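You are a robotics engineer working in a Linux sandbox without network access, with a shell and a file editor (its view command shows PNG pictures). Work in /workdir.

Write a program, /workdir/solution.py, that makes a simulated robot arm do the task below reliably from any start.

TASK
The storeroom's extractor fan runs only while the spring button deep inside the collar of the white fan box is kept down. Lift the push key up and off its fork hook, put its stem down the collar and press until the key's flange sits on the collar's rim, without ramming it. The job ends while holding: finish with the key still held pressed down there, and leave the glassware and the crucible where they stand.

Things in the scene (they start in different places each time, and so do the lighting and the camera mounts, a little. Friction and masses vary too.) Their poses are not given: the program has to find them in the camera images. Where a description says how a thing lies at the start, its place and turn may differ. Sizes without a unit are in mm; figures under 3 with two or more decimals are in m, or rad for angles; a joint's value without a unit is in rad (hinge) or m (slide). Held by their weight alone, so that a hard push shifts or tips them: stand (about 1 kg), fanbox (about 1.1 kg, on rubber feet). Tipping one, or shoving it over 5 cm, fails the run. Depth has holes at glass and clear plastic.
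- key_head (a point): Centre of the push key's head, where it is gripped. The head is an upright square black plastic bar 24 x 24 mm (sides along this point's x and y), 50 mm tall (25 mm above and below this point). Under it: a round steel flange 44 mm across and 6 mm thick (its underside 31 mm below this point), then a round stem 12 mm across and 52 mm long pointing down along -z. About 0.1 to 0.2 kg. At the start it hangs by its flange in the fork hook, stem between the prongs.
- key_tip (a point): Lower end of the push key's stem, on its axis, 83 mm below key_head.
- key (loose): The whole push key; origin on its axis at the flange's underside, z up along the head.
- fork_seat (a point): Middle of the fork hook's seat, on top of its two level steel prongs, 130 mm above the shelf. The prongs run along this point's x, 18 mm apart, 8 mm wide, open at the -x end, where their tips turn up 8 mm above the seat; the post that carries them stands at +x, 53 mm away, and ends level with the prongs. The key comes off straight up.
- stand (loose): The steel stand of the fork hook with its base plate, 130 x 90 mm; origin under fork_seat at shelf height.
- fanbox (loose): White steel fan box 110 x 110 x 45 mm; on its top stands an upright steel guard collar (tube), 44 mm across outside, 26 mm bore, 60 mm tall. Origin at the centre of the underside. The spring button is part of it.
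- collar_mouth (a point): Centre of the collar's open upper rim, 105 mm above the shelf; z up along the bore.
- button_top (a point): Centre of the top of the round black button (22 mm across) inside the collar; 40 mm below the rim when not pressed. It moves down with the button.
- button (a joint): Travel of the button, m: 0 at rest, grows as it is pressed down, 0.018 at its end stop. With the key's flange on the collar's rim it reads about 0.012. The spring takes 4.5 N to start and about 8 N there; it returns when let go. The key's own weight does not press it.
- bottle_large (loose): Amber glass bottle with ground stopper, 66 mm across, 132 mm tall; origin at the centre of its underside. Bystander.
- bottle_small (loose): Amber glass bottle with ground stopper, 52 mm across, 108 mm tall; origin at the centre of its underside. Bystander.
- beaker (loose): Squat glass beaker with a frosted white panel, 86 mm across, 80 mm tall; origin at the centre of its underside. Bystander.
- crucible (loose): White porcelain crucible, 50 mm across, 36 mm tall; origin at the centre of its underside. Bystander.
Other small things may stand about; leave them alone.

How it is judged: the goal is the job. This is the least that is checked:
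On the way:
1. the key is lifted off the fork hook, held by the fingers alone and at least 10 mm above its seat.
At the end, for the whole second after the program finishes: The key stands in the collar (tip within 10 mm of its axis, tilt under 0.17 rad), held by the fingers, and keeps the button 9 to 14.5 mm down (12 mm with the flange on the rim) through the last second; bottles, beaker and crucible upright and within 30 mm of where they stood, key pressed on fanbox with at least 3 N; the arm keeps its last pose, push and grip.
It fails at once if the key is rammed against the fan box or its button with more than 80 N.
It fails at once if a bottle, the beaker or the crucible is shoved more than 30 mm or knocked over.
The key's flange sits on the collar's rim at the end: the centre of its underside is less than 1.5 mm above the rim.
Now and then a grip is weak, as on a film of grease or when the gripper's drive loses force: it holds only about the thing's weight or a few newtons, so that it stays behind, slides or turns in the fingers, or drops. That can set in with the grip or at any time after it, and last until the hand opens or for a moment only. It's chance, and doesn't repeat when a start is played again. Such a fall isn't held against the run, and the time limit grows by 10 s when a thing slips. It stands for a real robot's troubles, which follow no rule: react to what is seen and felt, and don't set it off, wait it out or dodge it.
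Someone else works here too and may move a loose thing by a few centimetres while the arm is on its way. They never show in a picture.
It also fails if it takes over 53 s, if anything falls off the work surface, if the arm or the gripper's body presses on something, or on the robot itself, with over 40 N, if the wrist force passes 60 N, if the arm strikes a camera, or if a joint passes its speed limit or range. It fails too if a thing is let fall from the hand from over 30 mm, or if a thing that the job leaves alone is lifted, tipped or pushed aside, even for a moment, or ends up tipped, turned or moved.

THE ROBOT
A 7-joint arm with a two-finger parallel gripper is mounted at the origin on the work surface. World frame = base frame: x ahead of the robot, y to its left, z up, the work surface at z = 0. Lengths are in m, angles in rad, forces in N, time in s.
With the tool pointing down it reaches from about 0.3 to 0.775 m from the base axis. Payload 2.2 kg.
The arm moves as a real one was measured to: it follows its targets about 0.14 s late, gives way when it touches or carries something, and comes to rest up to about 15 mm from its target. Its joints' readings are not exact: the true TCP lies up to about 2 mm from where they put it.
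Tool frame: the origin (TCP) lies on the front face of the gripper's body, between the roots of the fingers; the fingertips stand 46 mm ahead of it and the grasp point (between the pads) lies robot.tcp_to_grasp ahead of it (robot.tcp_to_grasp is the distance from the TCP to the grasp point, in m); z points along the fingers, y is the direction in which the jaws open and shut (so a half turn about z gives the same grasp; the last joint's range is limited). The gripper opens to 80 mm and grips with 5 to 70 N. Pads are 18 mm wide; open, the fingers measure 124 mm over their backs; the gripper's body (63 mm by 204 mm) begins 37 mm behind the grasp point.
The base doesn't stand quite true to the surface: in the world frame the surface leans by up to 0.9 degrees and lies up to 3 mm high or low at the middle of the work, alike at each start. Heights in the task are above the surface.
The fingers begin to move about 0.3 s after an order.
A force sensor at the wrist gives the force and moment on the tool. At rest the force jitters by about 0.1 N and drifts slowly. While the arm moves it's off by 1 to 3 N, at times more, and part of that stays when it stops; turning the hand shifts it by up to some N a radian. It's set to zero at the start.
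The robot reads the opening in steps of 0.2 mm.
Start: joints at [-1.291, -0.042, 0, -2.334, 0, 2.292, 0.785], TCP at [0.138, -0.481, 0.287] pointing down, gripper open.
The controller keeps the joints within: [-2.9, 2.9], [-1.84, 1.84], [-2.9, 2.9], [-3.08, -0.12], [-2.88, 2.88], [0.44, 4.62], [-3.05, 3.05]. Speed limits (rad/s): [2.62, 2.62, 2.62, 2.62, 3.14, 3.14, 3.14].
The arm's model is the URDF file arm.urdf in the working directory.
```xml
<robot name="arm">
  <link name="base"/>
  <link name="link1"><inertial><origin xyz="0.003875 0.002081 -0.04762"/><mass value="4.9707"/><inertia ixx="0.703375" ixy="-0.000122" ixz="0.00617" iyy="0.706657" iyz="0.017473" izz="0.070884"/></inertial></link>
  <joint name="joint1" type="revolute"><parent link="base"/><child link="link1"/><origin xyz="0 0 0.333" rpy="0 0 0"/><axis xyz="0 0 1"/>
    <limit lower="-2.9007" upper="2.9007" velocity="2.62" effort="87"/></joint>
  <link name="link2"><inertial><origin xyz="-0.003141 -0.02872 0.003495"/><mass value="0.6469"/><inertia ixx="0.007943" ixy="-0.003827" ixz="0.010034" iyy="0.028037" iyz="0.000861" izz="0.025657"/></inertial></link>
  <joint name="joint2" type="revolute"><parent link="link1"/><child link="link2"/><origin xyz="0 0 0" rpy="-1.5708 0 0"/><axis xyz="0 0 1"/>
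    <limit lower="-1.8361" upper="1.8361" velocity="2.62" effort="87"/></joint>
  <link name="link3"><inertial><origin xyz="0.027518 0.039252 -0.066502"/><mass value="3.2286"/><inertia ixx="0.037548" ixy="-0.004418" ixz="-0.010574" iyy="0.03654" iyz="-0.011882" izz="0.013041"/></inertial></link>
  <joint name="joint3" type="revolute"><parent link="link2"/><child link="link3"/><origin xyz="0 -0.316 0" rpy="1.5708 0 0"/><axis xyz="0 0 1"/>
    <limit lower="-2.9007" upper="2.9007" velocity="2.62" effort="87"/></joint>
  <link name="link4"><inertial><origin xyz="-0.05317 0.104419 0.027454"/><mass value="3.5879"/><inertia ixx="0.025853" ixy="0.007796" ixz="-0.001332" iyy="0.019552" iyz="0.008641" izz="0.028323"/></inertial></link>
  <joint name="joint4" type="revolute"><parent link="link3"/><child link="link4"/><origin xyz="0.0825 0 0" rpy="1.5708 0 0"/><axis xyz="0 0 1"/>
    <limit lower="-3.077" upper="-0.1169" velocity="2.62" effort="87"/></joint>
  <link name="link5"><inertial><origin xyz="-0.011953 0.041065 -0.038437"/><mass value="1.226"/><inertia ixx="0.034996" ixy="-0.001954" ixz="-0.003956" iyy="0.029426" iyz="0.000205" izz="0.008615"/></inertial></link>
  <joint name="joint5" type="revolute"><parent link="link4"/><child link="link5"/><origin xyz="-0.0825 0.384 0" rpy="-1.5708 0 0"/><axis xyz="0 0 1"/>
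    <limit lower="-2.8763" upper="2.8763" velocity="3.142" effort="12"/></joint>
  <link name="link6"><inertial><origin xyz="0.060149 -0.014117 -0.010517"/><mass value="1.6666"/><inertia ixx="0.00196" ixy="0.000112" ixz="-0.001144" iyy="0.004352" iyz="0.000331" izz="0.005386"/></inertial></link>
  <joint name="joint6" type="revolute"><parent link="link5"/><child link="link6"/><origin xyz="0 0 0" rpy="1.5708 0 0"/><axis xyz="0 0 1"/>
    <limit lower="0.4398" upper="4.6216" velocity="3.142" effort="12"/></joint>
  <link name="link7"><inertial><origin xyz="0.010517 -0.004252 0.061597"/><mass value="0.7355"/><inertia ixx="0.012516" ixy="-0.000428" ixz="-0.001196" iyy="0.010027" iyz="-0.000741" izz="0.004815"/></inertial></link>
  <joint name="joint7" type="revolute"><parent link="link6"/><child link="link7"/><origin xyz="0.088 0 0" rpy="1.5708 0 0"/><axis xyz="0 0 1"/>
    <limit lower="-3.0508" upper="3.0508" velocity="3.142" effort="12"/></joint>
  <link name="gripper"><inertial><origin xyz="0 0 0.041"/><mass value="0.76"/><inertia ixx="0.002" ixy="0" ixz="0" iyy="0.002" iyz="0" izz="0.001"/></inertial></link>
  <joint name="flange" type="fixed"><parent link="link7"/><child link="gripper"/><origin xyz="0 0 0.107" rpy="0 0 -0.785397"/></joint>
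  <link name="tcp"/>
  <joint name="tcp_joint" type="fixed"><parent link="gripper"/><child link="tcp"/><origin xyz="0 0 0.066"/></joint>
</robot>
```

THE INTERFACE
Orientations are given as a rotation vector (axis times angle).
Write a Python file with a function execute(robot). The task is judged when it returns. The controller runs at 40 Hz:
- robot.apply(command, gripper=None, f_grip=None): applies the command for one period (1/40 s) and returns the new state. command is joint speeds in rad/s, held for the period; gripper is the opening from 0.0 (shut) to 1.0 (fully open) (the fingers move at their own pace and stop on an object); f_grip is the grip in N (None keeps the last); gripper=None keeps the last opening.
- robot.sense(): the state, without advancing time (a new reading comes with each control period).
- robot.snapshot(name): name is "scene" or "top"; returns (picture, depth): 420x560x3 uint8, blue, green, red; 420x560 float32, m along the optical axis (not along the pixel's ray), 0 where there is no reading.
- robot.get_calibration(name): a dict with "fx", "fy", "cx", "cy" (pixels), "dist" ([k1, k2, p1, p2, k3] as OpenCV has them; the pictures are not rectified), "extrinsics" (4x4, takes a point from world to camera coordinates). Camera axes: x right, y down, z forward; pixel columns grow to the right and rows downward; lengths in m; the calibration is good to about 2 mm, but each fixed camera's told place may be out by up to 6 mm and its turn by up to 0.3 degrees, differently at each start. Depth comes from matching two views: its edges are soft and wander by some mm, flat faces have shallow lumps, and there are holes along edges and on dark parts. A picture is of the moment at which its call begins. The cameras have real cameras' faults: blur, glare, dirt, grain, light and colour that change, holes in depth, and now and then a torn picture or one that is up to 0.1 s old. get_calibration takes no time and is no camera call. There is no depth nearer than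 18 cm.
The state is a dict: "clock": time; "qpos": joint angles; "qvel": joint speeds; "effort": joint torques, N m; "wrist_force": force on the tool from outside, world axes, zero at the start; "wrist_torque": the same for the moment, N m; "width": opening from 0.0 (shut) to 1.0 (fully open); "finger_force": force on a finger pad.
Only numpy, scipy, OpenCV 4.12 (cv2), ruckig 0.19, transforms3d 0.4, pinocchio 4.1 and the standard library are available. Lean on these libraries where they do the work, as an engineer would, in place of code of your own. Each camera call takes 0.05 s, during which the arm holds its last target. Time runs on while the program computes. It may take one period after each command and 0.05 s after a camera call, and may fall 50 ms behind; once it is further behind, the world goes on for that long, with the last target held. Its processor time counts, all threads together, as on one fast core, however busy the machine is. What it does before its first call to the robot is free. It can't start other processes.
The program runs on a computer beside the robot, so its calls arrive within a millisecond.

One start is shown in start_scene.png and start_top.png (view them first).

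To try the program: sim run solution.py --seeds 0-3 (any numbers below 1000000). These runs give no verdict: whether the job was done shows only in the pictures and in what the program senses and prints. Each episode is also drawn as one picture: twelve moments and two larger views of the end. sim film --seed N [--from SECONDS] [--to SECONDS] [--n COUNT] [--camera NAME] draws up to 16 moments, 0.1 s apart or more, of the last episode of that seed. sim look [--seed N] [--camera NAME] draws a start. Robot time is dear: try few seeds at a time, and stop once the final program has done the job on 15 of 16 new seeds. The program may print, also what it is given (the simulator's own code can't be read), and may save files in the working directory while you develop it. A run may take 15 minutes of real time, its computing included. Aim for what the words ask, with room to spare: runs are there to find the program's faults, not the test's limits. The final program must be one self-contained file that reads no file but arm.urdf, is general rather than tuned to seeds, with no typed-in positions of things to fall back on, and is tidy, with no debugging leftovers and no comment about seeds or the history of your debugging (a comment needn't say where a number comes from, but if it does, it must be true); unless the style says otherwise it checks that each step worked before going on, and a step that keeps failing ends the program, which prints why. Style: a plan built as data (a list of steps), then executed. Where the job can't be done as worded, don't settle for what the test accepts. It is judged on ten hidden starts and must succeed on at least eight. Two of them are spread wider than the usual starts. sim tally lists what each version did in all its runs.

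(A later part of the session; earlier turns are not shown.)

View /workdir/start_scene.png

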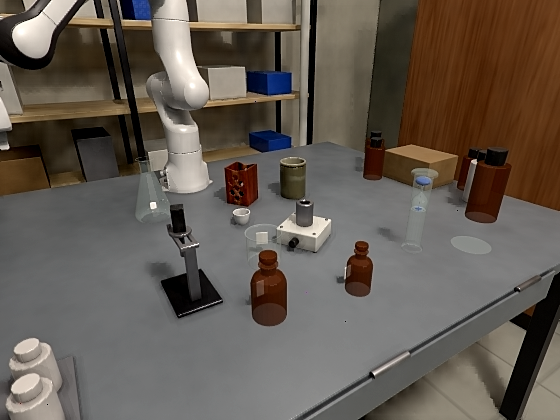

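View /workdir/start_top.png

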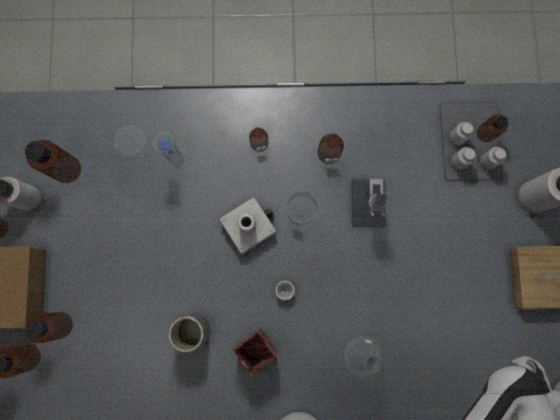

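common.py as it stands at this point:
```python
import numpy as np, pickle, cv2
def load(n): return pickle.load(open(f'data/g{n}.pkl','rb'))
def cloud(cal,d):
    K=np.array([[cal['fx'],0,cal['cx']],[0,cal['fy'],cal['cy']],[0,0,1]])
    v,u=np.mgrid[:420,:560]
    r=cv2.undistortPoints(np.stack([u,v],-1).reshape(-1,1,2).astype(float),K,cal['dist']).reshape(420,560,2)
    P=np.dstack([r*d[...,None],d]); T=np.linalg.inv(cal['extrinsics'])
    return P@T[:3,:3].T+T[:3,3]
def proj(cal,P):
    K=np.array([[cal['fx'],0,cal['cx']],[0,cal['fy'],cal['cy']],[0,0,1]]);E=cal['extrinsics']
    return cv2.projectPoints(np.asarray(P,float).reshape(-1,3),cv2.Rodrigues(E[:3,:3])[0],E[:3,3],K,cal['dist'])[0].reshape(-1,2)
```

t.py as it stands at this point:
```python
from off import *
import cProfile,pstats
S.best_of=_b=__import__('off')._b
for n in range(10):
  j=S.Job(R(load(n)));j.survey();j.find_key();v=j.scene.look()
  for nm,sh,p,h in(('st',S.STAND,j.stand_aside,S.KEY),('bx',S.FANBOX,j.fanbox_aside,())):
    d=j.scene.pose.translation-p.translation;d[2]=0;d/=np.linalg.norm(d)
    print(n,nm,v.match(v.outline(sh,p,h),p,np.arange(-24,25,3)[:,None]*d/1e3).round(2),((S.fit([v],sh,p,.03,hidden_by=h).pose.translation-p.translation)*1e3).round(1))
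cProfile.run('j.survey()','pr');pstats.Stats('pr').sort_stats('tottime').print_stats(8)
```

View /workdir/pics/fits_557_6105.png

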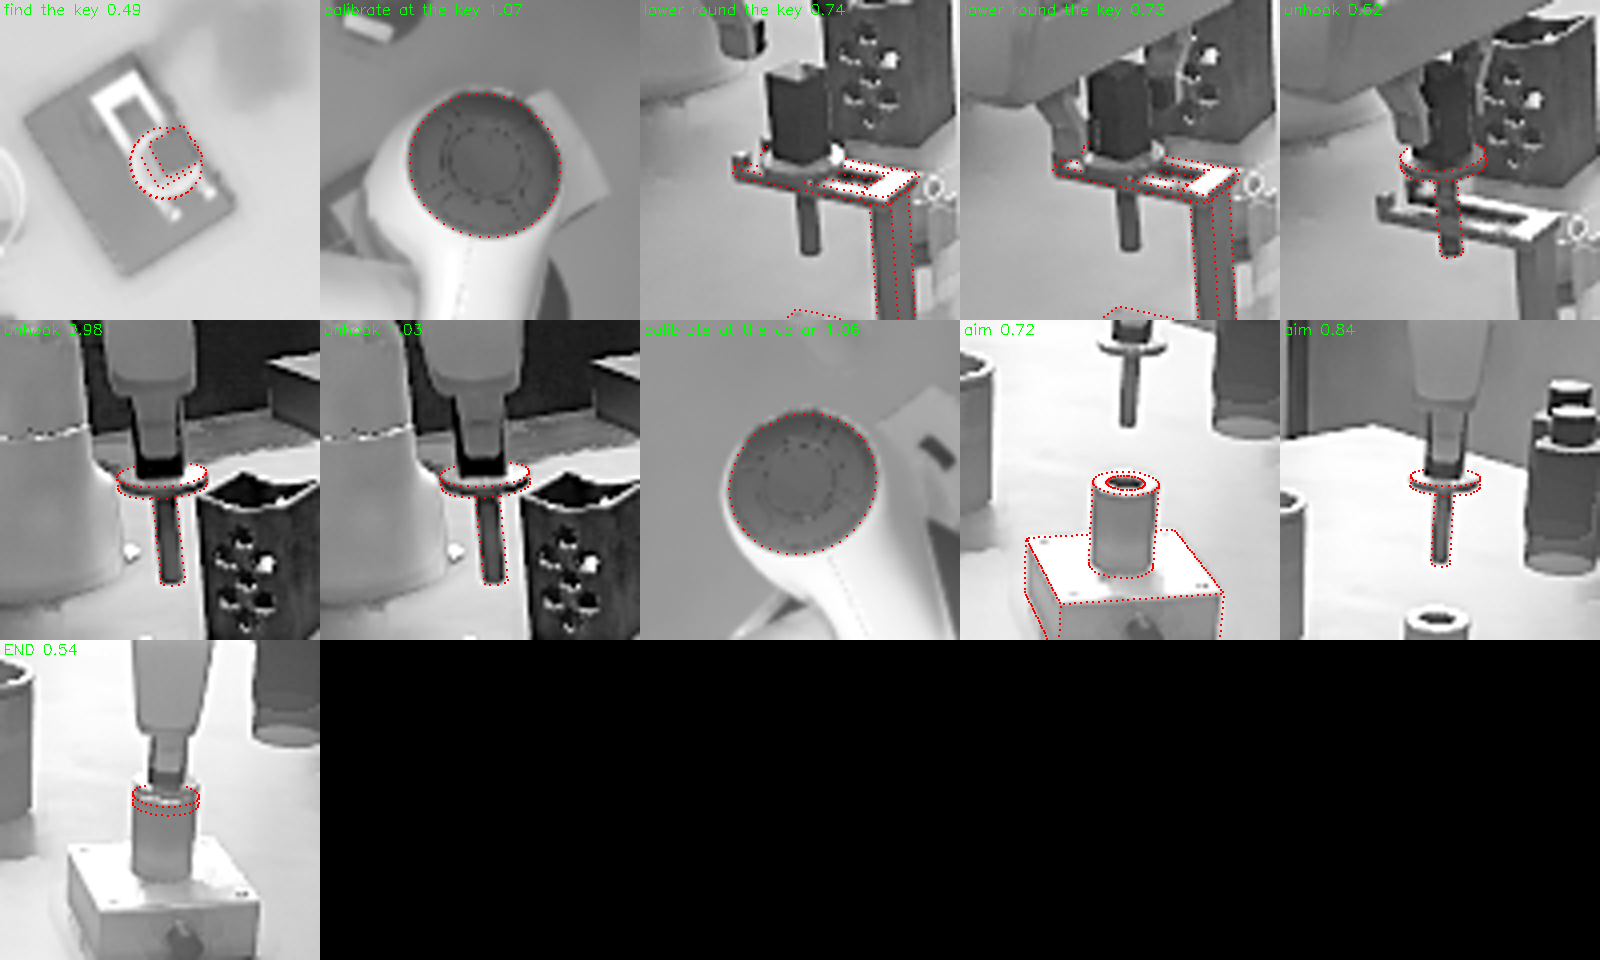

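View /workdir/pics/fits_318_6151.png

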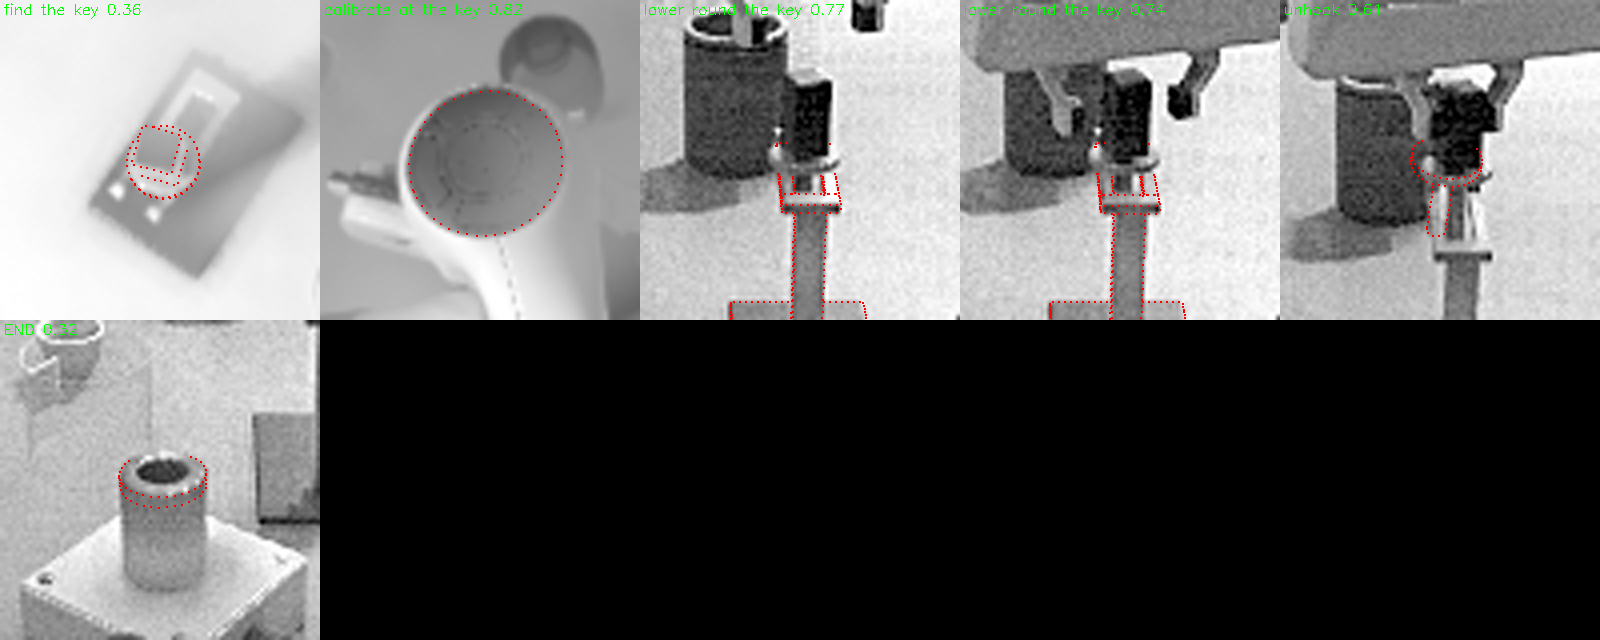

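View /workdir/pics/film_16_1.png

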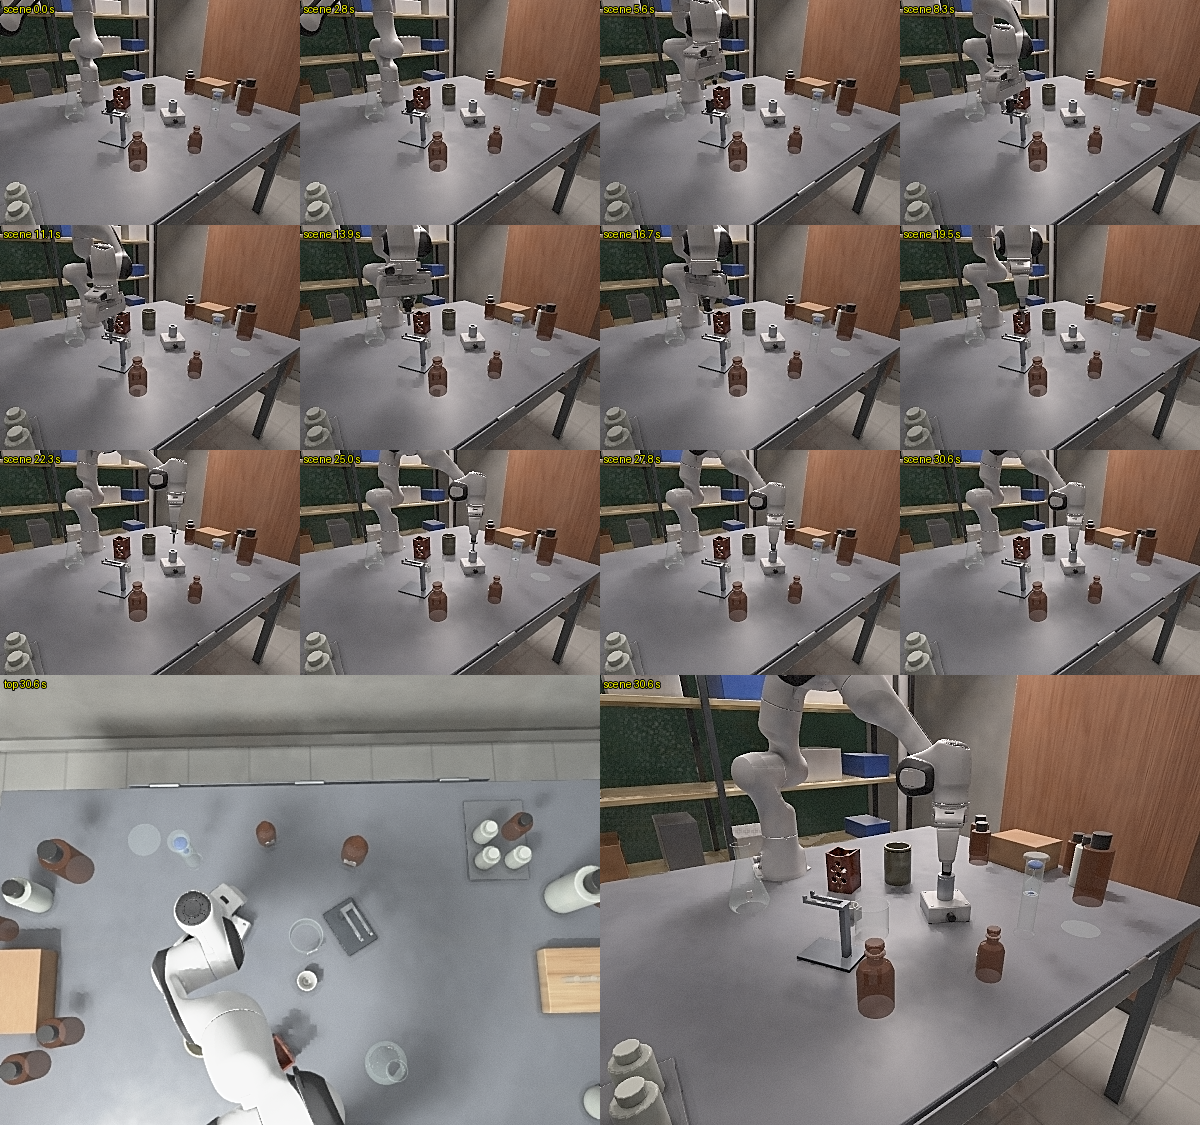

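```bash
cd /workdir; cat solution.py > dev.py; cat >> dev.py <<'E'
import pickle
def execute(robot):
    j=Job(robot);a=j.arm;told=j.top.pose.homogeneous.copy();out=[];a.rise(.34)
    for x,y,z,ax,an in[(.45,-.25,.33,X,0),(.45,-.25,.36,X,.5),(.65,-.22,.3,X,0),(.65,-.15,.33,Y,-.55),(.55,0,.33,Y,.35),(.55,0,.33,Y,-.6),(.42,0,.3,X,0),(.55,0,.48,X,0),(.55,0,.36,X,-.5),(.55,0,.36,X,.5),(.68,.15,.3,X,0),(.5,.28,.33,X,0),(.5,.25,.36,X,-.5),(.45,.25,.48,Y,-.2),(.55,.1,.3,X,0)]:
        q=a.posture(placed([x,y,z])*turned(ax,an)*turned(X,np.pi))
        if q is None:continue
        a.swing(q);a.settle(.004);v=j.top.look();c=a.cap_pose;f=fit([v],WRIST_CAP,c,.018,slide=tuple(c.rotation.T@k for k in(X,Y)))
        out.append((a.data.oMi[6].homogeneous.copy(),j.top.project(f.pose.translation[None])[0],f.score));print(f.score,(f.pose.translation-c.translation).round(4))
    pickle.dump((out,robot.get_calibration('top')),open('data/cap.pkl','wb'))
E
sim run dev.py --seeds 1; cat > t.py <<'E'
from common import *
import pinocchio as pin
from scipy.optimize import least_squares
np.set_printoptions(suppress=True,precision=2)
out,cal=pickle.load(open('data/cap.pkl','rb'))
def res(x,pf):
    c=dict(cal);T=pin.SE3(cal['extrinsics']).inverse();T=pin.SE3(pin.exp3(x[3:6]/1e3)@T.rotation,T.translation+x[:3]/1e3);c['extrinsics']=T.inverse().homogeneous;c['fx']*=1+x[9]/1e3;c['fy']*=1+x[9]/1e3
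    P=[(L@np.r_[x[6:9]/1e3,1])[:3] for L,_,_ in out]
    return np.r_[(proj(c,P)-[o[1] for o in out]).ravel()/.2,x[:3]/4,x[3:6]/3,x[9]/pf]
for pf in(.01,5):
    r=least_squares(res,[0,0,0,0,0,0,88,78,0,0],args=(pf,));print(r.x,np.sqrt(np.diag(np.linalg.inv(r.jac.T@r.jac))),r.fun[:-7].std()*.2)
E
python3 t.py
```

```text
seed 1: ran (28.66 s, 0.16 s of it while the program computed)
  peaks (forces smoothed over 0.04 s; joint_speed as a share of its limit): {'wrist_N': 3.37, 'joint_speed': 0.46}
  printed:
    0.9343907 [-0.0047  0.0107  0.    ]
    0.7532157 [-0.0047  0.014   0.    ]
    1.0131212 [-0.007  0.011  0.   ]
    0.91715133 [-0.003   0.0097  0.    ]
    0.98845285 [-0.0083  0.0077  0.    ]
    0.8483257 [-0.0023  0.0073  0.    ]
    1.0024451 [-0.0043  0.0073  0.    ]
    1.0238637 [-0.0057  0.0067  0.    ]
    0.9565458 [-0.005   0.0033  0.    ]
    0.9856768 [-0.0057  0.011   0.    ]
    1.0392034 [-0.007   0.0073  0.    ]
    1.0432837 [-0.0047  0.0053  0.    ]
    0.8638283 [-0.0043  0.0023  0.    ]
    0.8505359 [-0.0027  0.0037  0.    ]
    1.0617019 [-0.0053  0.0063  0.    ]
seed 1 drawn, picture: /workdir/pics/film_17_1.png
1 run
[-0.16 -2.72  2.2  -5.61 -3.44 -1.37 86.69 73.25  0.64 -0.  ] [1.08 1.13 1.05 1.08 1.13 0.8  0.53 0.33 0.43 0.01] 0.19462559308837368
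[-0.06 -2.72  1.75 -5.62 -3.43 -1.38 86.7  73.26  0.65 -0.56] [1.2  1.13 2.57 1.08 1.13 0.81 0.53 0.34 0.43 2.94] 0.19483956236410757
```

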